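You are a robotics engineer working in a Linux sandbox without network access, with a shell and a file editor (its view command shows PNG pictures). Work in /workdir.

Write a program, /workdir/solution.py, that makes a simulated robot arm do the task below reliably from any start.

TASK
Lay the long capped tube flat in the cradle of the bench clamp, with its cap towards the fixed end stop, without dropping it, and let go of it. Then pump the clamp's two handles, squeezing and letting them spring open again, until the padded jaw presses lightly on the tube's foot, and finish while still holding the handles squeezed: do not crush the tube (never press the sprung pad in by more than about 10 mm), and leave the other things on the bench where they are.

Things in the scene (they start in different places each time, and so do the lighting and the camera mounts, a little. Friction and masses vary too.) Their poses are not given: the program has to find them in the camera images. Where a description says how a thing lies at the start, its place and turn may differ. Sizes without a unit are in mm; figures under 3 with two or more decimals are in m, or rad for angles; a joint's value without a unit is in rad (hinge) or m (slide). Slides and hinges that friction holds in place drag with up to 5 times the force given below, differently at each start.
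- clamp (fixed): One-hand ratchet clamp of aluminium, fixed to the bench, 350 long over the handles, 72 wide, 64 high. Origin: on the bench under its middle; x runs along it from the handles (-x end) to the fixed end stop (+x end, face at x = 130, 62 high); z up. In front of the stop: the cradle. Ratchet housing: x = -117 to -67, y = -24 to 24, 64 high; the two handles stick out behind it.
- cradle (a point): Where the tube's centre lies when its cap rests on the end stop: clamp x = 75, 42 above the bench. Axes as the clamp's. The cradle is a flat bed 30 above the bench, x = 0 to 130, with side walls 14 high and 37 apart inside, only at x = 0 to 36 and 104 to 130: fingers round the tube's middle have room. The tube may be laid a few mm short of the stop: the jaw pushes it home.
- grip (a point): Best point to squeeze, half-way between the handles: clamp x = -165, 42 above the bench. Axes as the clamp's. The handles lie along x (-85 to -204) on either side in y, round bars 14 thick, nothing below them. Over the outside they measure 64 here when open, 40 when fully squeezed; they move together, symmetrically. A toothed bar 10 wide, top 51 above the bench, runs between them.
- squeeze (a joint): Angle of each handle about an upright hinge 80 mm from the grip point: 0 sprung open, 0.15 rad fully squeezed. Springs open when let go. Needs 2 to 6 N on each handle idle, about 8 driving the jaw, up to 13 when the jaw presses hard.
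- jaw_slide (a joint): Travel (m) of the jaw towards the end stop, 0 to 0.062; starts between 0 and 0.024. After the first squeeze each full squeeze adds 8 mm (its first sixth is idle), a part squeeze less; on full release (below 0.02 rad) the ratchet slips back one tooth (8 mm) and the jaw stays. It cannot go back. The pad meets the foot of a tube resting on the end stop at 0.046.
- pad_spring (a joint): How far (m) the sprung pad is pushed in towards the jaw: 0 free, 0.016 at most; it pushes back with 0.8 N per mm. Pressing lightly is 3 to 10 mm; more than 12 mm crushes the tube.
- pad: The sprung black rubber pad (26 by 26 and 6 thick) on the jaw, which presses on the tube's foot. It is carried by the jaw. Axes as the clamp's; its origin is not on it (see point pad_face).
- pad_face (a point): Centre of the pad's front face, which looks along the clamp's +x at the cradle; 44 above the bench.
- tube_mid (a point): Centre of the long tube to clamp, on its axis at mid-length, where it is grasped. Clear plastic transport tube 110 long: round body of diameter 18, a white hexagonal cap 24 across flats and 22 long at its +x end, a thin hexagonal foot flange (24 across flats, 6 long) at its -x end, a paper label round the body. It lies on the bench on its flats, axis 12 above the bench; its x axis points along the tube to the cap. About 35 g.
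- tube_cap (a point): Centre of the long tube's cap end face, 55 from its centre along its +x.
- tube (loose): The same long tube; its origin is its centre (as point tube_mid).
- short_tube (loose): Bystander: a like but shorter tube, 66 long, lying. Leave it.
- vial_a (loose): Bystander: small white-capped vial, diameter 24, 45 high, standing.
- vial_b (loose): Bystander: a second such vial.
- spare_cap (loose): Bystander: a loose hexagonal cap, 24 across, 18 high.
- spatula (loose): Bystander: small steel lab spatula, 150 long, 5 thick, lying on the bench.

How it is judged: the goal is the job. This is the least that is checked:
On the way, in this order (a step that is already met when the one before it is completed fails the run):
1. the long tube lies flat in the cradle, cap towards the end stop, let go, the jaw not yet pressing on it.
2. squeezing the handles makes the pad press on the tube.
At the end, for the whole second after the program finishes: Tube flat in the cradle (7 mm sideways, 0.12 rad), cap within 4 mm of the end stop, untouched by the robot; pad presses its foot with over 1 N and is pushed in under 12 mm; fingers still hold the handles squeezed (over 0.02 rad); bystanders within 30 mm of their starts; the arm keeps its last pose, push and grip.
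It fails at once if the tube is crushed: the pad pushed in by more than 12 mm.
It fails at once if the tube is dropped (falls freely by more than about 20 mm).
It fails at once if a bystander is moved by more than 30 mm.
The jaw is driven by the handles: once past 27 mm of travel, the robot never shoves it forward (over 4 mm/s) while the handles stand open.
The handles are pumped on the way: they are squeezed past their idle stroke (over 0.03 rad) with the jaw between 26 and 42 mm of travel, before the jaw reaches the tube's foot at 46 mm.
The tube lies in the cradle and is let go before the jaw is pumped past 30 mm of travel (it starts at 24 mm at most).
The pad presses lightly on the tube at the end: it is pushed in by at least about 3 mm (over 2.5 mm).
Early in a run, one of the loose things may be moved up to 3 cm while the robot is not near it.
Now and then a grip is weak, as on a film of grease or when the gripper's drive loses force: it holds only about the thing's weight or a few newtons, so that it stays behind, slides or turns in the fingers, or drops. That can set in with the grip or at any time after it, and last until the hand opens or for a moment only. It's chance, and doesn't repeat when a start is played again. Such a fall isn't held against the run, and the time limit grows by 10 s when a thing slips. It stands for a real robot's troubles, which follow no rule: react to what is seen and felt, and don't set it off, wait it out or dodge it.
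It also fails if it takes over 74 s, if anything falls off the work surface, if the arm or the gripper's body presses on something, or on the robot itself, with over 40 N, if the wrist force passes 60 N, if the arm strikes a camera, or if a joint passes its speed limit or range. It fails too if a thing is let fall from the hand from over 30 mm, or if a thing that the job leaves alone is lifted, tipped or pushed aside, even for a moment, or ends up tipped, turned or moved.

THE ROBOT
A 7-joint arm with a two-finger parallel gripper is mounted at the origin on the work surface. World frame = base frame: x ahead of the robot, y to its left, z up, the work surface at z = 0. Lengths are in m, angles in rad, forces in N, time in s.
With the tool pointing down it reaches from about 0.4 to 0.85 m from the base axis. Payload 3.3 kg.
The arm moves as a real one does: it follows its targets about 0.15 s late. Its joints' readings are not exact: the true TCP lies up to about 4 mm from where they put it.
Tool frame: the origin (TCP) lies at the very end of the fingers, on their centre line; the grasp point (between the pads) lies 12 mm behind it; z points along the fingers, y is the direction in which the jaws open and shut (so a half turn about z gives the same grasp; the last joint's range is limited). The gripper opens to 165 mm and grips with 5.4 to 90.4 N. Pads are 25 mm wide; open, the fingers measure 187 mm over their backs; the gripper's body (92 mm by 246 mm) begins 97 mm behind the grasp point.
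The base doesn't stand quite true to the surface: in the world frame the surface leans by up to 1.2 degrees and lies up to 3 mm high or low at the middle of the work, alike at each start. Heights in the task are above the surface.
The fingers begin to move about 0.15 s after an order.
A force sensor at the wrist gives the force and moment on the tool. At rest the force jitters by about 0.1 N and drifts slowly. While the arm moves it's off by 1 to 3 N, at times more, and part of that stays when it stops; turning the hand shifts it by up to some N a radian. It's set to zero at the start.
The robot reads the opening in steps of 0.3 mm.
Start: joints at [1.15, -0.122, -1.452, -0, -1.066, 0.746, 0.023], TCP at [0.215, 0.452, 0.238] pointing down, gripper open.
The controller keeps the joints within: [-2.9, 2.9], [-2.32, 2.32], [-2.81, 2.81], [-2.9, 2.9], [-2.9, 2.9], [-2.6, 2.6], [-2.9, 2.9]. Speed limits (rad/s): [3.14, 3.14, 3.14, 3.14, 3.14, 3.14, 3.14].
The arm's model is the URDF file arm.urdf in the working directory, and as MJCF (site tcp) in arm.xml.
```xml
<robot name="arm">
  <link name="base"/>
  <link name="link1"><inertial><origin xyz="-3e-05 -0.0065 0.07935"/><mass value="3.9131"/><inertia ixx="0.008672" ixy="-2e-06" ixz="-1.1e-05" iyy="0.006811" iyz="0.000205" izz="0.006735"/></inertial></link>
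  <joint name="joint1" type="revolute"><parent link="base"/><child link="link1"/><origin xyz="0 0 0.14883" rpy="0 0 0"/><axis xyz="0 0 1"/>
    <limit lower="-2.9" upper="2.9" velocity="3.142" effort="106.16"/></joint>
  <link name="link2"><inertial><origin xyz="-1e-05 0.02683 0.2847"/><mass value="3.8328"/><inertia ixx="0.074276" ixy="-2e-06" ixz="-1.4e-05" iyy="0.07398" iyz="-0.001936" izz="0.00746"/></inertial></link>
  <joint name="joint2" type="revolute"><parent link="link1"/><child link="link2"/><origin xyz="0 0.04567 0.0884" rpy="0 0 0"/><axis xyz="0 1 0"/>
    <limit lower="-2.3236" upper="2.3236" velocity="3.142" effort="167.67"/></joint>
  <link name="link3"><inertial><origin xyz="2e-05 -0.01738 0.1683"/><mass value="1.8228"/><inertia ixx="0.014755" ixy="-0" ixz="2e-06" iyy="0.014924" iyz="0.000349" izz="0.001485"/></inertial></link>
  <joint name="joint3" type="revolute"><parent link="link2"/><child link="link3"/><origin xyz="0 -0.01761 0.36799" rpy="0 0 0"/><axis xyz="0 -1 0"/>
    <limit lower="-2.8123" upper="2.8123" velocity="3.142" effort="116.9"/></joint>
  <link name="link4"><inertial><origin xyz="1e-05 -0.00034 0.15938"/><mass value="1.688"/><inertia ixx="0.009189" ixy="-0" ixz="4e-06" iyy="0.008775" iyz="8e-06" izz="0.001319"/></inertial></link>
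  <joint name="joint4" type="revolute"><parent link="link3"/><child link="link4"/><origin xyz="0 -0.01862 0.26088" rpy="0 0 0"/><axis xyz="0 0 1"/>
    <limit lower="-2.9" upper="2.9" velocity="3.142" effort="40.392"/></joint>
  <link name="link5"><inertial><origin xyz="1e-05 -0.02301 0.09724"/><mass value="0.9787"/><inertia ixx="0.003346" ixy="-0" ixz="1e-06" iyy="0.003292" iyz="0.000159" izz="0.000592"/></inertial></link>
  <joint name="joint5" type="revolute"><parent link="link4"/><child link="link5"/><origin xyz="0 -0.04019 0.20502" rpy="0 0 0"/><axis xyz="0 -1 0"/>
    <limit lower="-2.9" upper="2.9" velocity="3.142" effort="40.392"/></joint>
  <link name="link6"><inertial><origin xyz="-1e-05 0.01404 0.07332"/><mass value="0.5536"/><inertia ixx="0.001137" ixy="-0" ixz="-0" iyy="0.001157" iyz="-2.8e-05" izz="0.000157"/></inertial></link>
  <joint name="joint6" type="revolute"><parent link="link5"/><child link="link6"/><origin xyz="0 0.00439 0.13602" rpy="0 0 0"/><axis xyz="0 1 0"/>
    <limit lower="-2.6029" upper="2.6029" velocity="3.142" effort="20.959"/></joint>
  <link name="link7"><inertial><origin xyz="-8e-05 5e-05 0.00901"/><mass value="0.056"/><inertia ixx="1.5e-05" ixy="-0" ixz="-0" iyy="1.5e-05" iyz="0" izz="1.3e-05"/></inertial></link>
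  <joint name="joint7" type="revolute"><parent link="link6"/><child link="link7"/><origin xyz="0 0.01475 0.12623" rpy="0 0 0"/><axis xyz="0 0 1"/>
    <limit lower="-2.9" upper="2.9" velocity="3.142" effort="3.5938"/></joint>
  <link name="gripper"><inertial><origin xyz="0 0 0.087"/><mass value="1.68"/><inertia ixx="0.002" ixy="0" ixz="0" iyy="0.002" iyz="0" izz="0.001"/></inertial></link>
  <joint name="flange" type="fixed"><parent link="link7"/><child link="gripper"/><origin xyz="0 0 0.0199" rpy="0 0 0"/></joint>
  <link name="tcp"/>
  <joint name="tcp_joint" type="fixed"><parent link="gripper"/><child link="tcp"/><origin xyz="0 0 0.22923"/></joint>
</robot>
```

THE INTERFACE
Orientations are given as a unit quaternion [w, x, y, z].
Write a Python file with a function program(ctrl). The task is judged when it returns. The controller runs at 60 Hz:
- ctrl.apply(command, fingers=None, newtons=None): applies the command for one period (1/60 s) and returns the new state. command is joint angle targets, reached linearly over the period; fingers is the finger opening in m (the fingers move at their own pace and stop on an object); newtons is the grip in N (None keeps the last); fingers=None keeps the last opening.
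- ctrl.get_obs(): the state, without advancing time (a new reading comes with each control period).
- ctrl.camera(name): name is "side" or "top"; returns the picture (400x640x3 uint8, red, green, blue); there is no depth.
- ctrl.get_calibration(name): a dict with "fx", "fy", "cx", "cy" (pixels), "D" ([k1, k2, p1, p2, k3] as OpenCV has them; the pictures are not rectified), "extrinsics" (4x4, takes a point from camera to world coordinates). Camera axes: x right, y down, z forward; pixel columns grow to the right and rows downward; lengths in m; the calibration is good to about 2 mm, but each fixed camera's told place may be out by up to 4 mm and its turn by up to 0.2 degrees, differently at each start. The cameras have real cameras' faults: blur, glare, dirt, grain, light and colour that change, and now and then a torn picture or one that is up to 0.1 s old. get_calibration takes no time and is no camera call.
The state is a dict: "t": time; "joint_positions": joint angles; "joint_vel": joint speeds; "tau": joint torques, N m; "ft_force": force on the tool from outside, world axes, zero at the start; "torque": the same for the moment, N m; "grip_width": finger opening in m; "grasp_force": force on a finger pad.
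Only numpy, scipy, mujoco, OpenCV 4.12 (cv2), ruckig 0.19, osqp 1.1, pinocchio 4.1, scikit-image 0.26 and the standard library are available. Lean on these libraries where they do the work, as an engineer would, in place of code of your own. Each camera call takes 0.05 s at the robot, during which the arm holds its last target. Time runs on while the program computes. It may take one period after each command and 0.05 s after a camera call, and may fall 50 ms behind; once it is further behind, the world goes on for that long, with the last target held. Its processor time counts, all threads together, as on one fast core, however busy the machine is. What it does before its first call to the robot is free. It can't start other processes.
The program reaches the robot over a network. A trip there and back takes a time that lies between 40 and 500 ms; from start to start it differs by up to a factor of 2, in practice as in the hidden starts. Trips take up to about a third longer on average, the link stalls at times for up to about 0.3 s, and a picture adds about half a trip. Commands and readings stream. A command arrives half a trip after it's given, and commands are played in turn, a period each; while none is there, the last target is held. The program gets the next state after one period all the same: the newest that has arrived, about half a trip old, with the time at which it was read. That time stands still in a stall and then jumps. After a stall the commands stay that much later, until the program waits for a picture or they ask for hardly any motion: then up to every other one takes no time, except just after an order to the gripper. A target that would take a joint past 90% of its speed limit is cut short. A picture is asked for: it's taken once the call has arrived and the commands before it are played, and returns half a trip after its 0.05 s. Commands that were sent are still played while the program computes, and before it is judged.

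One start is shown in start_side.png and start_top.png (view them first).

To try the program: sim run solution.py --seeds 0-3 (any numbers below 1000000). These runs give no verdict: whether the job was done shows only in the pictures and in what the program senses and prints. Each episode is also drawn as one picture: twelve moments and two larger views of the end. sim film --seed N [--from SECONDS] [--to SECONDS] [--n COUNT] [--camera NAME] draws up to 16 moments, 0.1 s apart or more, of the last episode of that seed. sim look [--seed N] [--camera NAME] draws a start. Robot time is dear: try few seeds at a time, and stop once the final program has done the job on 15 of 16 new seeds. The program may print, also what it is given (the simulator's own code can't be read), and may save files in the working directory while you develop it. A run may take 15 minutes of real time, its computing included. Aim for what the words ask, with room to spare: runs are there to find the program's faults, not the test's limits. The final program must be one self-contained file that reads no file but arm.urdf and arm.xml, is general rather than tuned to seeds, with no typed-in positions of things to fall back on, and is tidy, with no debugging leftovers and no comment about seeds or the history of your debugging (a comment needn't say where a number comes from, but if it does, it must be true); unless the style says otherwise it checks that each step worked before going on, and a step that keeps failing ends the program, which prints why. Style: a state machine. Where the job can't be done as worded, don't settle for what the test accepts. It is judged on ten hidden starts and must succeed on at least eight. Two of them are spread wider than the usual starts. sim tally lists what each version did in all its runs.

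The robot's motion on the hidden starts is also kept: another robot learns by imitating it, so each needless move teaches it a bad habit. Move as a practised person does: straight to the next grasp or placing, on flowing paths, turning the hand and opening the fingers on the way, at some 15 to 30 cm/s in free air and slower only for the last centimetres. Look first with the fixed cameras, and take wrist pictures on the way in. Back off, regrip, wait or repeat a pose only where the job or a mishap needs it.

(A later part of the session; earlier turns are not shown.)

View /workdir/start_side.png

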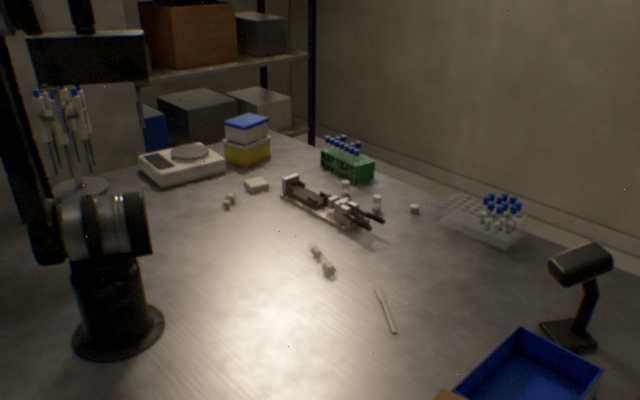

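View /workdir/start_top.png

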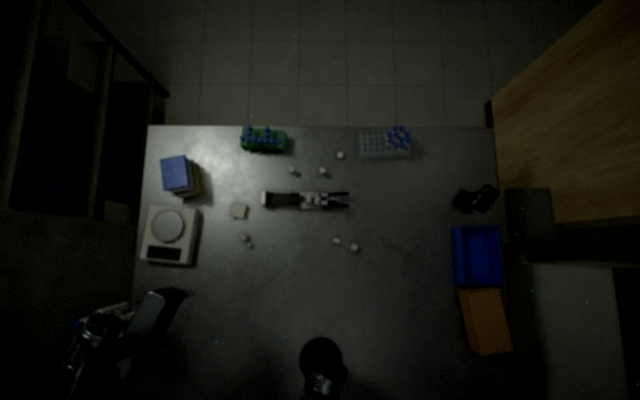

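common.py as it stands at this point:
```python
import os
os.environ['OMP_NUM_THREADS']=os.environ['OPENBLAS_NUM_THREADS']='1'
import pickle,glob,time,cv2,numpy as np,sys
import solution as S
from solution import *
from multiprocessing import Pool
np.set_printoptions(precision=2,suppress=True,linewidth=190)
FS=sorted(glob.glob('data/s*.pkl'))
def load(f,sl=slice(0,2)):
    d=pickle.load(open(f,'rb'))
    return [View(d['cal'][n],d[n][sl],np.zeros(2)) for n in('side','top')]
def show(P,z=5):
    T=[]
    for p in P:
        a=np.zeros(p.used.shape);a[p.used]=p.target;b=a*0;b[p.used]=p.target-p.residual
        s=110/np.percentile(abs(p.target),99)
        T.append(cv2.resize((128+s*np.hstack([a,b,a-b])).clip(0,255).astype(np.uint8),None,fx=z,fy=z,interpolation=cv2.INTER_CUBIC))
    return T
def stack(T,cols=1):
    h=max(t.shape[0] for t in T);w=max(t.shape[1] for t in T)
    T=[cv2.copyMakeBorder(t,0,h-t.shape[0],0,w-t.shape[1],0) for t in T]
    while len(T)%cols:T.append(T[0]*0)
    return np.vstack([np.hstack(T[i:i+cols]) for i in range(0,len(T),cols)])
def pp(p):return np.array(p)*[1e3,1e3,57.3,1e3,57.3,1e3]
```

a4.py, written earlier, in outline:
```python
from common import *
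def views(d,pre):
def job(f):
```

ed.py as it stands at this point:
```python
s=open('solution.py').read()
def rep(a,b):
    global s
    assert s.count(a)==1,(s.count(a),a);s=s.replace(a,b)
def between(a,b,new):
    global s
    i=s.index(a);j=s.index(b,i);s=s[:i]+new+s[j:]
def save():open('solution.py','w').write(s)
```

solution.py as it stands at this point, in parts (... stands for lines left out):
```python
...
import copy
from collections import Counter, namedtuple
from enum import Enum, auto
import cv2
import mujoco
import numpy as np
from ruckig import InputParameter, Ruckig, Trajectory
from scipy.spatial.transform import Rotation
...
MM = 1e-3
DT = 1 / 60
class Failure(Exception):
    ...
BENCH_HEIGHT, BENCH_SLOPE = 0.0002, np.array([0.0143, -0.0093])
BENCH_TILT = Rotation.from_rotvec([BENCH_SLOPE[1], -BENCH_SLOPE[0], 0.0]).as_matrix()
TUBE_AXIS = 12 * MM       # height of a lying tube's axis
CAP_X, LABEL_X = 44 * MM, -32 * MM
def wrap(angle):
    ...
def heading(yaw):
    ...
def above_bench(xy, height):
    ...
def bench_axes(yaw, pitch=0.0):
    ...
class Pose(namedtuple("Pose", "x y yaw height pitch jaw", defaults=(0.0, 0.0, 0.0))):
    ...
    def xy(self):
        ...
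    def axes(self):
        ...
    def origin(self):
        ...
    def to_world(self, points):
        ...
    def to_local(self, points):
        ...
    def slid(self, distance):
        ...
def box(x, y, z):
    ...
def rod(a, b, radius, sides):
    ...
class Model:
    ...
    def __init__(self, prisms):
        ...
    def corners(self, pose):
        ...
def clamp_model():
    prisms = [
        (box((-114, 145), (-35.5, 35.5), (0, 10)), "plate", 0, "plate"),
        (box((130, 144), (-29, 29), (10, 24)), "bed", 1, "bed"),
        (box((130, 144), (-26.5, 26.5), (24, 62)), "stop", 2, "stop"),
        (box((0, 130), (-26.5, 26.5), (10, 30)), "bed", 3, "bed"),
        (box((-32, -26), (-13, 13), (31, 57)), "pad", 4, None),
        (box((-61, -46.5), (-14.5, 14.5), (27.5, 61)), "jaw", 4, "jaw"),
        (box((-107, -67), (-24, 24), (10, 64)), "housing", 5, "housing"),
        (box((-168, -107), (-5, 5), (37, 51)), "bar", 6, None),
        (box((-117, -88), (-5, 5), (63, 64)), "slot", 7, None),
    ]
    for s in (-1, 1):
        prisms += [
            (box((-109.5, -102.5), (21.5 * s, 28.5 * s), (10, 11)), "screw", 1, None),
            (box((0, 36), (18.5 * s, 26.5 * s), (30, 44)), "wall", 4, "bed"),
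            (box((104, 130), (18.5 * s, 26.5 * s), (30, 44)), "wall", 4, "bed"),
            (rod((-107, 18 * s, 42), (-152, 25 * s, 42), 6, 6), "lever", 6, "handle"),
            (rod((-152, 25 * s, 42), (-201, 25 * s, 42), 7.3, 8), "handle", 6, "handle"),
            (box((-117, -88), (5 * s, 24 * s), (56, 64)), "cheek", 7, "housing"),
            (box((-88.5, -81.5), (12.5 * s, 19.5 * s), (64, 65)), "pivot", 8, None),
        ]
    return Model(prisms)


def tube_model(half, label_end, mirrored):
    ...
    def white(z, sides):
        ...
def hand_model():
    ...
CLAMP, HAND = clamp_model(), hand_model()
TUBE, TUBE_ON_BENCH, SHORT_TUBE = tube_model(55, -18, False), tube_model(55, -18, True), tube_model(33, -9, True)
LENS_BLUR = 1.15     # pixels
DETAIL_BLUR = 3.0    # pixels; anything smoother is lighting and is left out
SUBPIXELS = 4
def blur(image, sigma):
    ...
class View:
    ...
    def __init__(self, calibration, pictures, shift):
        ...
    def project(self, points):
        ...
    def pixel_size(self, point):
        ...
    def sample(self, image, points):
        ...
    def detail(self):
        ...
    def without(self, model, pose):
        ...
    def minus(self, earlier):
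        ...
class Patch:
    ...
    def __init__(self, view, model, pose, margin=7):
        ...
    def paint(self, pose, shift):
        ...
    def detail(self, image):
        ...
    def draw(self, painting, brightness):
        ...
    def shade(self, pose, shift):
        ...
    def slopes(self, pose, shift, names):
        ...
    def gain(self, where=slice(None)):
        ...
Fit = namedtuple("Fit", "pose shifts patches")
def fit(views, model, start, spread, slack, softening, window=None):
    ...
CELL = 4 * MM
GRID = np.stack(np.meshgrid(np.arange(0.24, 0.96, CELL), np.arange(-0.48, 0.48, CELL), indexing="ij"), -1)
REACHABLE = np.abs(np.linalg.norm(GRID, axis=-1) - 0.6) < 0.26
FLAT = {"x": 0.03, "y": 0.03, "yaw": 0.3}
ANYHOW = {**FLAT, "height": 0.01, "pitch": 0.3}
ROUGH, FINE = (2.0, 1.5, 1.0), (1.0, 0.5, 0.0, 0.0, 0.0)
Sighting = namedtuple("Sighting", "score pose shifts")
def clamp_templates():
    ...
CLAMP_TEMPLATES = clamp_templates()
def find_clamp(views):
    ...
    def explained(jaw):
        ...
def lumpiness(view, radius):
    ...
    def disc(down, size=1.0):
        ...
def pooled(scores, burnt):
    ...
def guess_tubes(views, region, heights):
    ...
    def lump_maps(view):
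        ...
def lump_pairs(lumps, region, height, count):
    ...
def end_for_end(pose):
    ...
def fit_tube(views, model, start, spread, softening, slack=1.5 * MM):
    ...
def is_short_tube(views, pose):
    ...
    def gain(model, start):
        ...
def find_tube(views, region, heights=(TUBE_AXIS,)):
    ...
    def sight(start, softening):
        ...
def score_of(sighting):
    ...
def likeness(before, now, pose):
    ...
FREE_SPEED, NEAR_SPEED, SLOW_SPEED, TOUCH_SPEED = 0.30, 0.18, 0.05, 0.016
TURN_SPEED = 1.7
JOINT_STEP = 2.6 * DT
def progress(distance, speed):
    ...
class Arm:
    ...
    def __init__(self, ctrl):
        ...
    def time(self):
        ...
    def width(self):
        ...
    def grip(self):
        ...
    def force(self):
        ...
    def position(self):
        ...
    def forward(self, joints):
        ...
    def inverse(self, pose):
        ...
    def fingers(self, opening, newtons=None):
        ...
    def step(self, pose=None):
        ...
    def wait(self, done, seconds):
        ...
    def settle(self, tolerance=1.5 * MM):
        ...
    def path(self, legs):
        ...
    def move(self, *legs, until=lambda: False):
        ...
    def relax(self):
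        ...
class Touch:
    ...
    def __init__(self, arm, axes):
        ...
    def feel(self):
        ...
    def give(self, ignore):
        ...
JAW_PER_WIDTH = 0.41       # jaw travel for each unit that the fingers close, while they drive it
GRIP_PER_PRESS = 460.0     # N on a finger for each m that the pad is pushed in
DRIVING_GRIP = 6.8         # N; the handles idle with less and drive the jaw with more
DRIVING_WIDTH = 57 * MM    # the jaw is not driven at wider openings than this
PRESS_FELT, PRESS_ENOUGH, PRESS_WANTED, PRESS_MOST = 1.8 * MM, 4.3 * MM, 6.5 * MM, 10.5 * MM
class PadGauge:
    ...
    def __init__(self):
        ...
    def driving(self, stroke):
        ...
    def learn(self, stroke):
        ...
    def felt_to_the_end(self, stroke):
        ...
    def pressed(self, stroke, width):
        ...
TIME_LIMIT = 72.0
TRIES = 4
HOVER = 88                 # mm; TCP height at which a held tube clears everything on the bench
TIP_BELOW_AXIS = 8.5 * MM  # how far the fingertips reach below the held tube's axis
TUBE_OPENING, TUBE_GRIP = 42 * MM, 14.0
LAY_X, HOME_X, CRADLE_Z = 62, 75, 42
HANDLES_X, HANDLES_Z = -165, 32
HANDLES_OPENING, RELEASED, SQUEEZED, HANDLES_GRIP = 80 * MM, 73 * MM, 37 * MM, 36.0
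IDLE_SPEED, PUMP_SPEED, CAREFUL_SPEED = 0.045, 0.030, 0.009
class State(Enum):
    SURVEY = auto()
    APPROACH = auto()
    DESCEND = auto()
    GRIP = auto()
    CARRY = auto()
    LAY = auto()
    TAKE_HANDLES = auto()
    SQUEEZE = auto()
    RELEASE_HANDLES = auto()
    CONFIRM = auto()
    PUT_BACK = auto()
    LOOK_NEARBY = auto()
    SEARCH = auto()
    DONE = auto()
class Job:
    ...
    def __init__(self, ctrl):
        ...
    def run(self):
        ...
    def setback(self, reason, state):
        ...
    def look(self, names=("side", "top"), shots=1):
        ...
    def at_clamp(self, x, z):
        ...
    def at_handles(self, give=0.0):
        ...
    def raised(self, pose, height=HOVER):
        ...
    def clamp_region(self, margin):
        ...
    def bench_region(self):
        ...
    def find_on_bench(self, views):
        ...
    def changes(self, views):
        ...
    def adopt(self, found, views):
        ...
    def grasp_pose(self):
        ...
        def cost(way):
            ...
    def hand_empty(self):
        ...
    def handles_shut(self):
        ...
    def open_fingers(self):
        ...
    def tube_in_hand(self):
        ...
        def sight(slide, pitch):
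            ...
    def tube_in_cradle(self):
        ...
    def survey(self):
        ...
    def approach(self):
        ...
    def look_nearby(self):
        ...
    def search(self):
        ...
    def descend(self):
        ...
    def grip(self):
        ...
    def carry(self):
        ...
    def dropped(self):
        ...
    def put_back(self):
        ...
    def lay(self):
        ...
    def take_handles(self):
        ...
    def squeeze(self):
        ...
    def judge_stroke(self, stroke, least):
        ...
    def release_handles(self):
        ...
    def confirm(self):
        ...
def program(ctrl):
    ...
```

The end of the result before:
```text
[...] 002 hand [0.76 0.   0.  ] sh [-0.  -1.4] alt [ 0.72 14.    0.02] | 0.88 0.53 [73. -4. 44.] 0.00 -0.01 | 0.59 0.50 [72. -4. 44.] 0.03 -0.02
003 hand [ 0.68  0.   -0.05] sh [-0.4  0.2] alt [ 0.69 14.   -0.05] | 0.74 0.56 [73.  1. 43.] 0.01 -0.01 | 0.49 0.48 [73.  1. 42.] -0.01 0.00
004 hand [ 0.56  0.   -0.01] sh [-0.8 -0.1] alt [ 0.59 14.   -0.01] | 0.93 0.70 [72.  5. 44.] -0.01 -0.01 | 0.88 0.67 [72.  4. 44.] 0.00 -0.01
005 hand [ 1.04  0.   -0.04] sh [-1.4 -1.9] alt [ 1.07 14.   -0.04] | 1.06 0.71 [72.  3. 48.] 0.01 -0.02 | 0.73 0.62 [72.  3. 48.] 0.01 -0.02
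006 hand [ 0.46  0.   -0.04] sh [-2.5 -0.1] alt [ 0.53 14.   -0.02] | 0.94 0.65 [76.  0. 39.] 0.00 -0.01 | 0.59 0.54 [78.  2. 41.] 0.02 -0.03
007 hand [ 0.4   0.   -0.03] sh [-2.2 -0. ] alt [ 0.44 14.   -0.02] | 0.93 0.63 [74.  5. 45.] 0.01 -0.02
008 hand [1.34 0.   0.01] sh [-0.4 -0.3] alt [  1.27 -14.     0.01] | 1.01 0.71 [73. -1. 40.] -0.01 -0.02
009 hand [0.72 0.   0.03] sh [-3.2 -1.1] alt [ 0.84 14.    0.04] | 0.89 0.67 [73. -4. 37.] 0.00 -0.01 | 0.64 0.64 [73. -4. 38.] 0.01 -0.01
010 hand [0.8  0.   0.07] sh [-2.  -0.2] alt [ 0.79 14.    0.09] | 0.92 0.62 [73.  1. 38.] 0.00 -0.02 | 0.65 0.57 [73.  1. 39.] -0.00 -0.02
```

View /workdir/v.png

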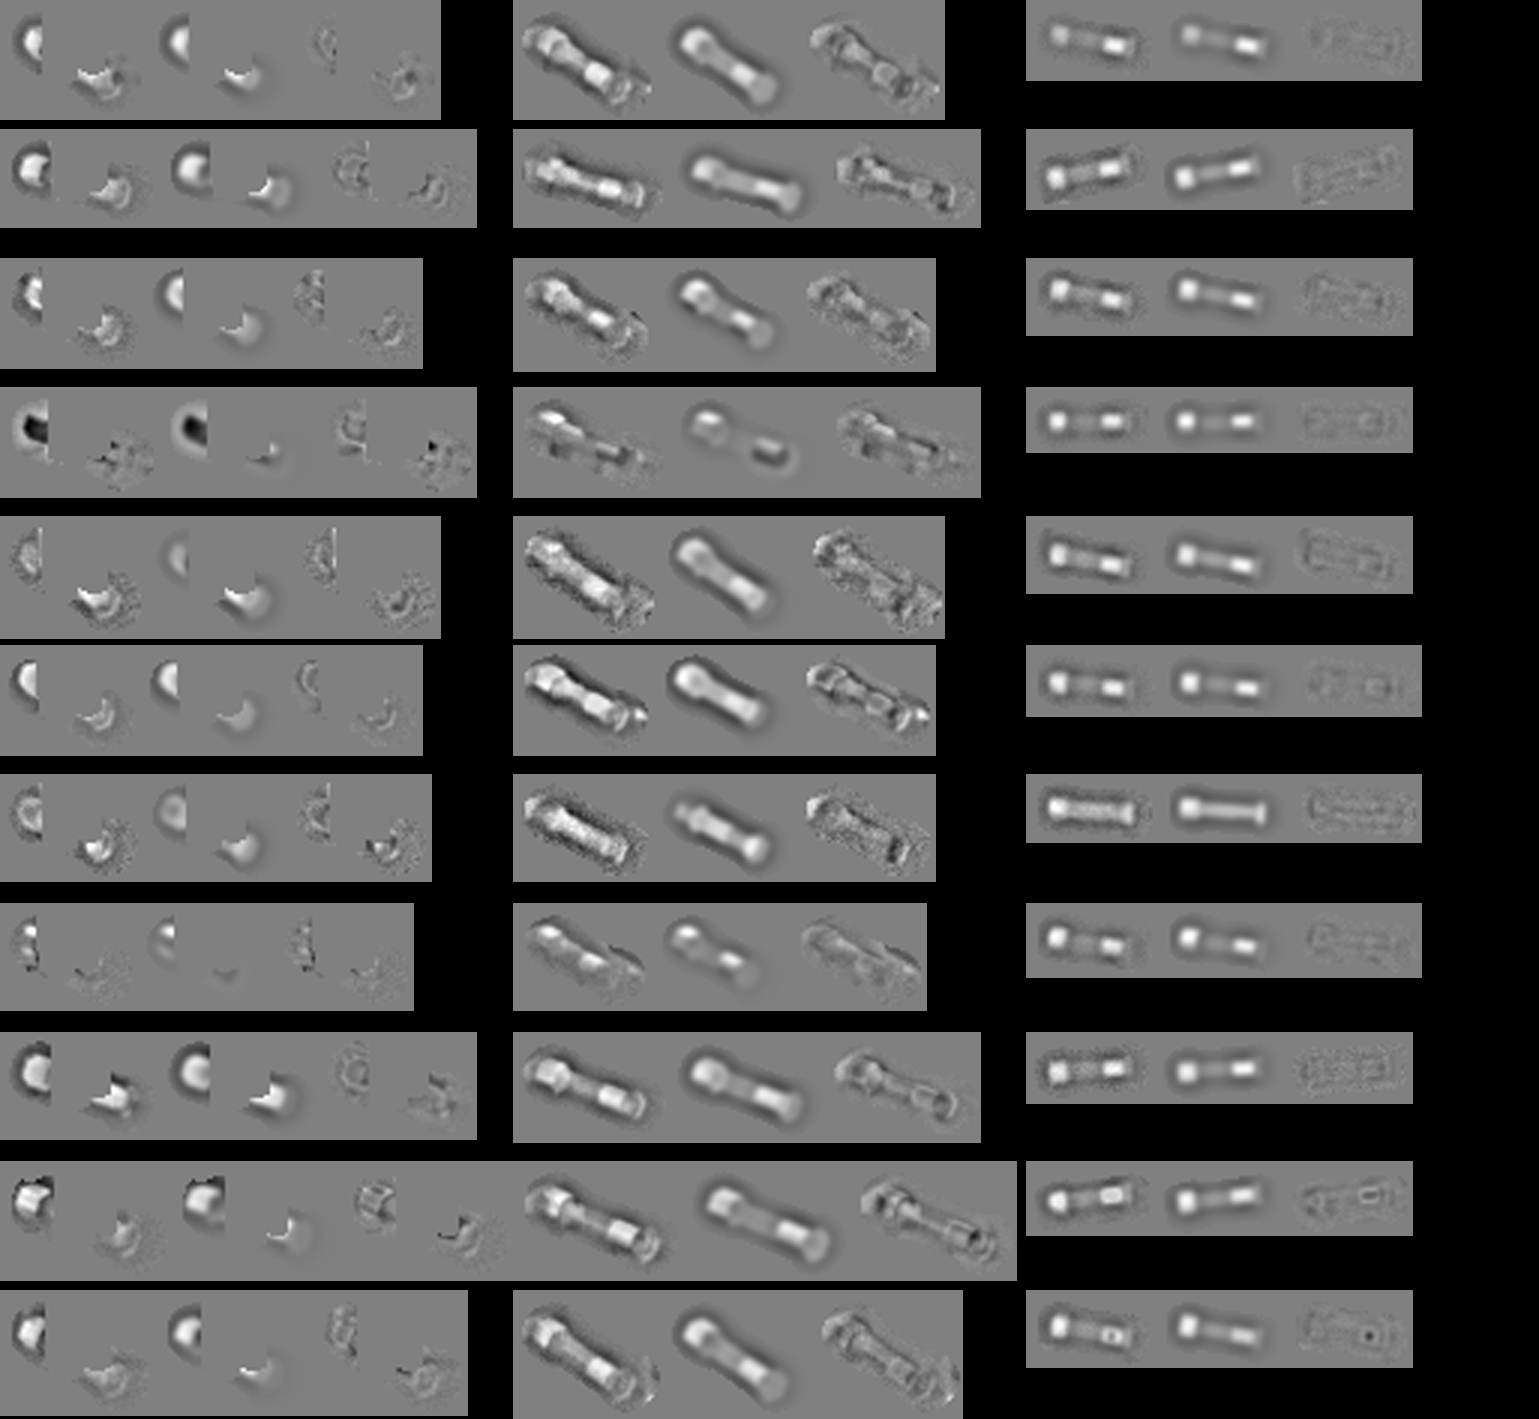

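```bash
cd /workdir; cat > a6.py <<'E'
from common import *
from a4 import views
import mujoco;m=mujoco.MjModel.from_xml_path('arm.xml');dd=mujoco.MjData(m)
def fk(q):dd.qpos[:]=q;mujoco.mj_kinematics(m,dd);return dd.site_xpos[0].copy()
def job(f):
    d=pickle.load(open(f,'rb'));old=Pose(*d['clamp']);L=d['log'];d['shifts']={n:np.zeros(2) for n in('side','top')}
    V0,_=views(d,'surv');t0=time.time();C=find_clamp(V0);t0=time.time()-t0;c=C.pose
    d['shifts']=dict(zip(('side','top'),C.shifts));V0,_=views(d,'surv')
    V,_=views(d,'take');W=[a.minus(b) for a,b in zip(V,V0)];home=c._replace(height=.042).slid(.072)
    r=fit_tube(W,TUBE,home,ANYHOW,FINE,.0005);p=c.to_local(r.pose.origin)*1e3
    cen=np.median([c.to_local(fk(l['joint_positions']))[1] for l in L if l['tag'][:2]=='sq' and l['grasp_force']>8])*1e3
    la=[l for l in L if l['tag'][:3]=='lay'];F=np.array([l['ft_force'] for l in la])@c.axes
    stop=c.to_local(fk(la[F[:,0].argmin()]['joint_positions']))[0]*1e3-75
    V,(x,y,z,_)=views(d,'carry')
    hand=Pose(x,y,c.yaw,z-above_bench((x,y),0.)[2]);held=hand._replace(height=hand.height+TIP_BELOW_AXIS)
    Fh=fit([V[0].minus(V0[0]).without(HAND,hand)],TUBE,held,{'pitch':.1},.004,(2,1.5,1,1,.5))
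    return [int(f[-7:-4]),C.score,*C.shifts.ravel(),c.jaw*1e3,*p,cen,stop,*Fh.shifts[0],t0]
with Pool(4) as p:R=np.array(p.map(job,sorted(glob.glob('runs/s*.pkl'))))
print('seed score shifts*4 jaw tube xyz centre stop handshift t')
if len(sys.argv)>1:print(R)
print(R.mean(0));print(R.std(0))
np.save('R.npy',R)
E
python a6.py 1; cp solution.py keep.py; python - <<'E'
from ed import *
rep('''"screw", 1, None),
''','''"screw", 1, None),
            (box((-114, 145), (33 * s, 35.6 * s), (8, 10.1)), "plate glint", 1, None),
''')
rep('''"pivot", 8, None),
''','''"pivot", 8, None),
            (box((-117, -67), (22 * s, 24.1 * s), (62, 64.1)), f"housing glint {s}", 8, None),
''')
save()
E
python a6.py 1
```

```text
seed score shifts*4 jaw tube xyz centre stop handshift t
[[ 0.    1.31  0.28  0.07 -0.14  0.11 21.14 74.66 -3.25 36.87  3.71 -1.11 -0.38  0.2   0.58]
 [ 1.    1.14  1.52 -0.25 -0.65  0.79  7.25 75.43 -2.68 34.68  1.13 -7.52 -1.89  0.65  0.82]
 [ 2.    1.13 -0.77 -0.42  0.47 -0.23 15.51 72.5  -3.87 43.54  2.79 -0.58 -0.07 -1.53  0.55]
 [ 3.    1.16 -0.14  0.82 -0.11 -0.25  3.11 72.9   1.28 42.9   0.66 -0.66 -0.48  0.44  0.54]
 [ 4.    1.3   0.25  0.64 -0.26 -0.04 14.39 71.79  4.5  44.22 -4.75  0.76 -1.13 -0.11  0.56]
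 [ 5.    1.19 -0.49 -0.02  0.23 -0.22 -0.   72.33  3.44 48.37 -4.04 -5.56 -1.37 -2.03  0.53]
 [ 6.    1.26  0.34 -1.88  0.26  0.57 24.18 76.11  0.21 39.43 -0.63 -5.5  -2.65 -0.07  0.52]
 [ 7.    1.28 -0.81  0.17  0.35 -0.43  7.29 74.09  4.75 44.51 -3.12  1.68 -2.18  0.04  0.76]
 [ 8.    1.24  0.36  0.65 -0.32 -0.   21.43 73.27 -0.85 40.12  0.37  0.33 -0.4  -0.28  0.55]
 [ 9.    1.14 -1.19 -0.09  0.53 -0.48 18.85 73.08 -4.37 37.3   3.5  -9.52 -3.17 -1.13  0.62]
 [10.    1.19 -0.1  -1.89  0.48  0.4  13.57 72.77  0.76 38.16  1.57 -3.24 -2.   -0.32  0.6 ]]
[ 5.    1.21 -0.07 -0.2   0.08  0.02 13.34 73.54 -0.01 40.92  0.11 -2.81 -1.43 -0.38  0.6 ]
[3.16 0.06 0.71 0.88 0.37 0.39 7.61 1.3  3.16 3.92 2.81 3.53 0.98 0.8  0.09]
seed score shifts*4 jaw tube xyz centre stop handshift t
[[ 0.    1.56  0.05  1.39 -0.33 -0.29 20.77 73.85 -2.4  42.02  2.49 -0.22 -0.1  -1.16  0.59]
 [ 1.    1.29  1.62  1.08 -0.97  0.51  7.41 74.64 -1.67 40.46  0.37 -6.38 -1.93 -0.72  0.74]
 [ 2.    1.29 -0.48 -0.86  0.43 -0.   16.46 73.24 -3.96 42.01  4.48 -0.29 -0.36 -0.97  0.79]
 [ 3.    1.25 -0.19  0.93 -0.1  -0.29  3.53 72.94  1.11 43.16  0.89 -0.64 -0.46  0.43  0.6 ]
 [ 4.    1.42  0.33  0.51 -0.26  0.02 15.04 72.06  4.28 43.53 -3.68  0.91 -1.15  0.15  0.6 ]
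 [ 5.    1.48  0.08 -0.91  0.16  0.26  0.13 73.75  1.81 43.45 -0.08 -5.57 -1.68 -1.08  0.54]
 [ 6.    1.4   0.23 -1.06  0.13  0.34 24.7  75.31  1.24 43.16 -0.32 -4.95 -2.4  -0.75  0.6 ]
 [ 7.    1.31 -0.82  0.22  0.35 -0.45  7.32 73.98  5.05 44.65 -2.74  1.62 -2.21 -0.17  0.81]
 [ 8.    1.43  0.38  1.25 -0.46 -0.14 21.56 73.08 -1.03 42.51  0.29  0.83 -0.4  -0.86  0.59]
 [ 9.    1.39 -1.28  1.23  0.25 -0.8  18.31 72.75 -4.57 42.42  2.29 -8.57 -3.09 -2.29  0.65]
 [10.    1.43 -0.45 -0.44  0.3  -0.07 12.64 71.81  1.24 43.87 -0.26 -2.32 -1.67 -1.66  0.7 ]]
[ 5.    1.39 -0.05  0.3  -0.05 -0.08 13.44 73.4   0.1  42.84  0.34 -2.33 -1.4  -0.82  0.66]
[3.16 0.09 0.72 0.91 0.41 0.36 7.58 1.   2.98 1.08 2.18 3.31 0.94 0.74 0.09]
```

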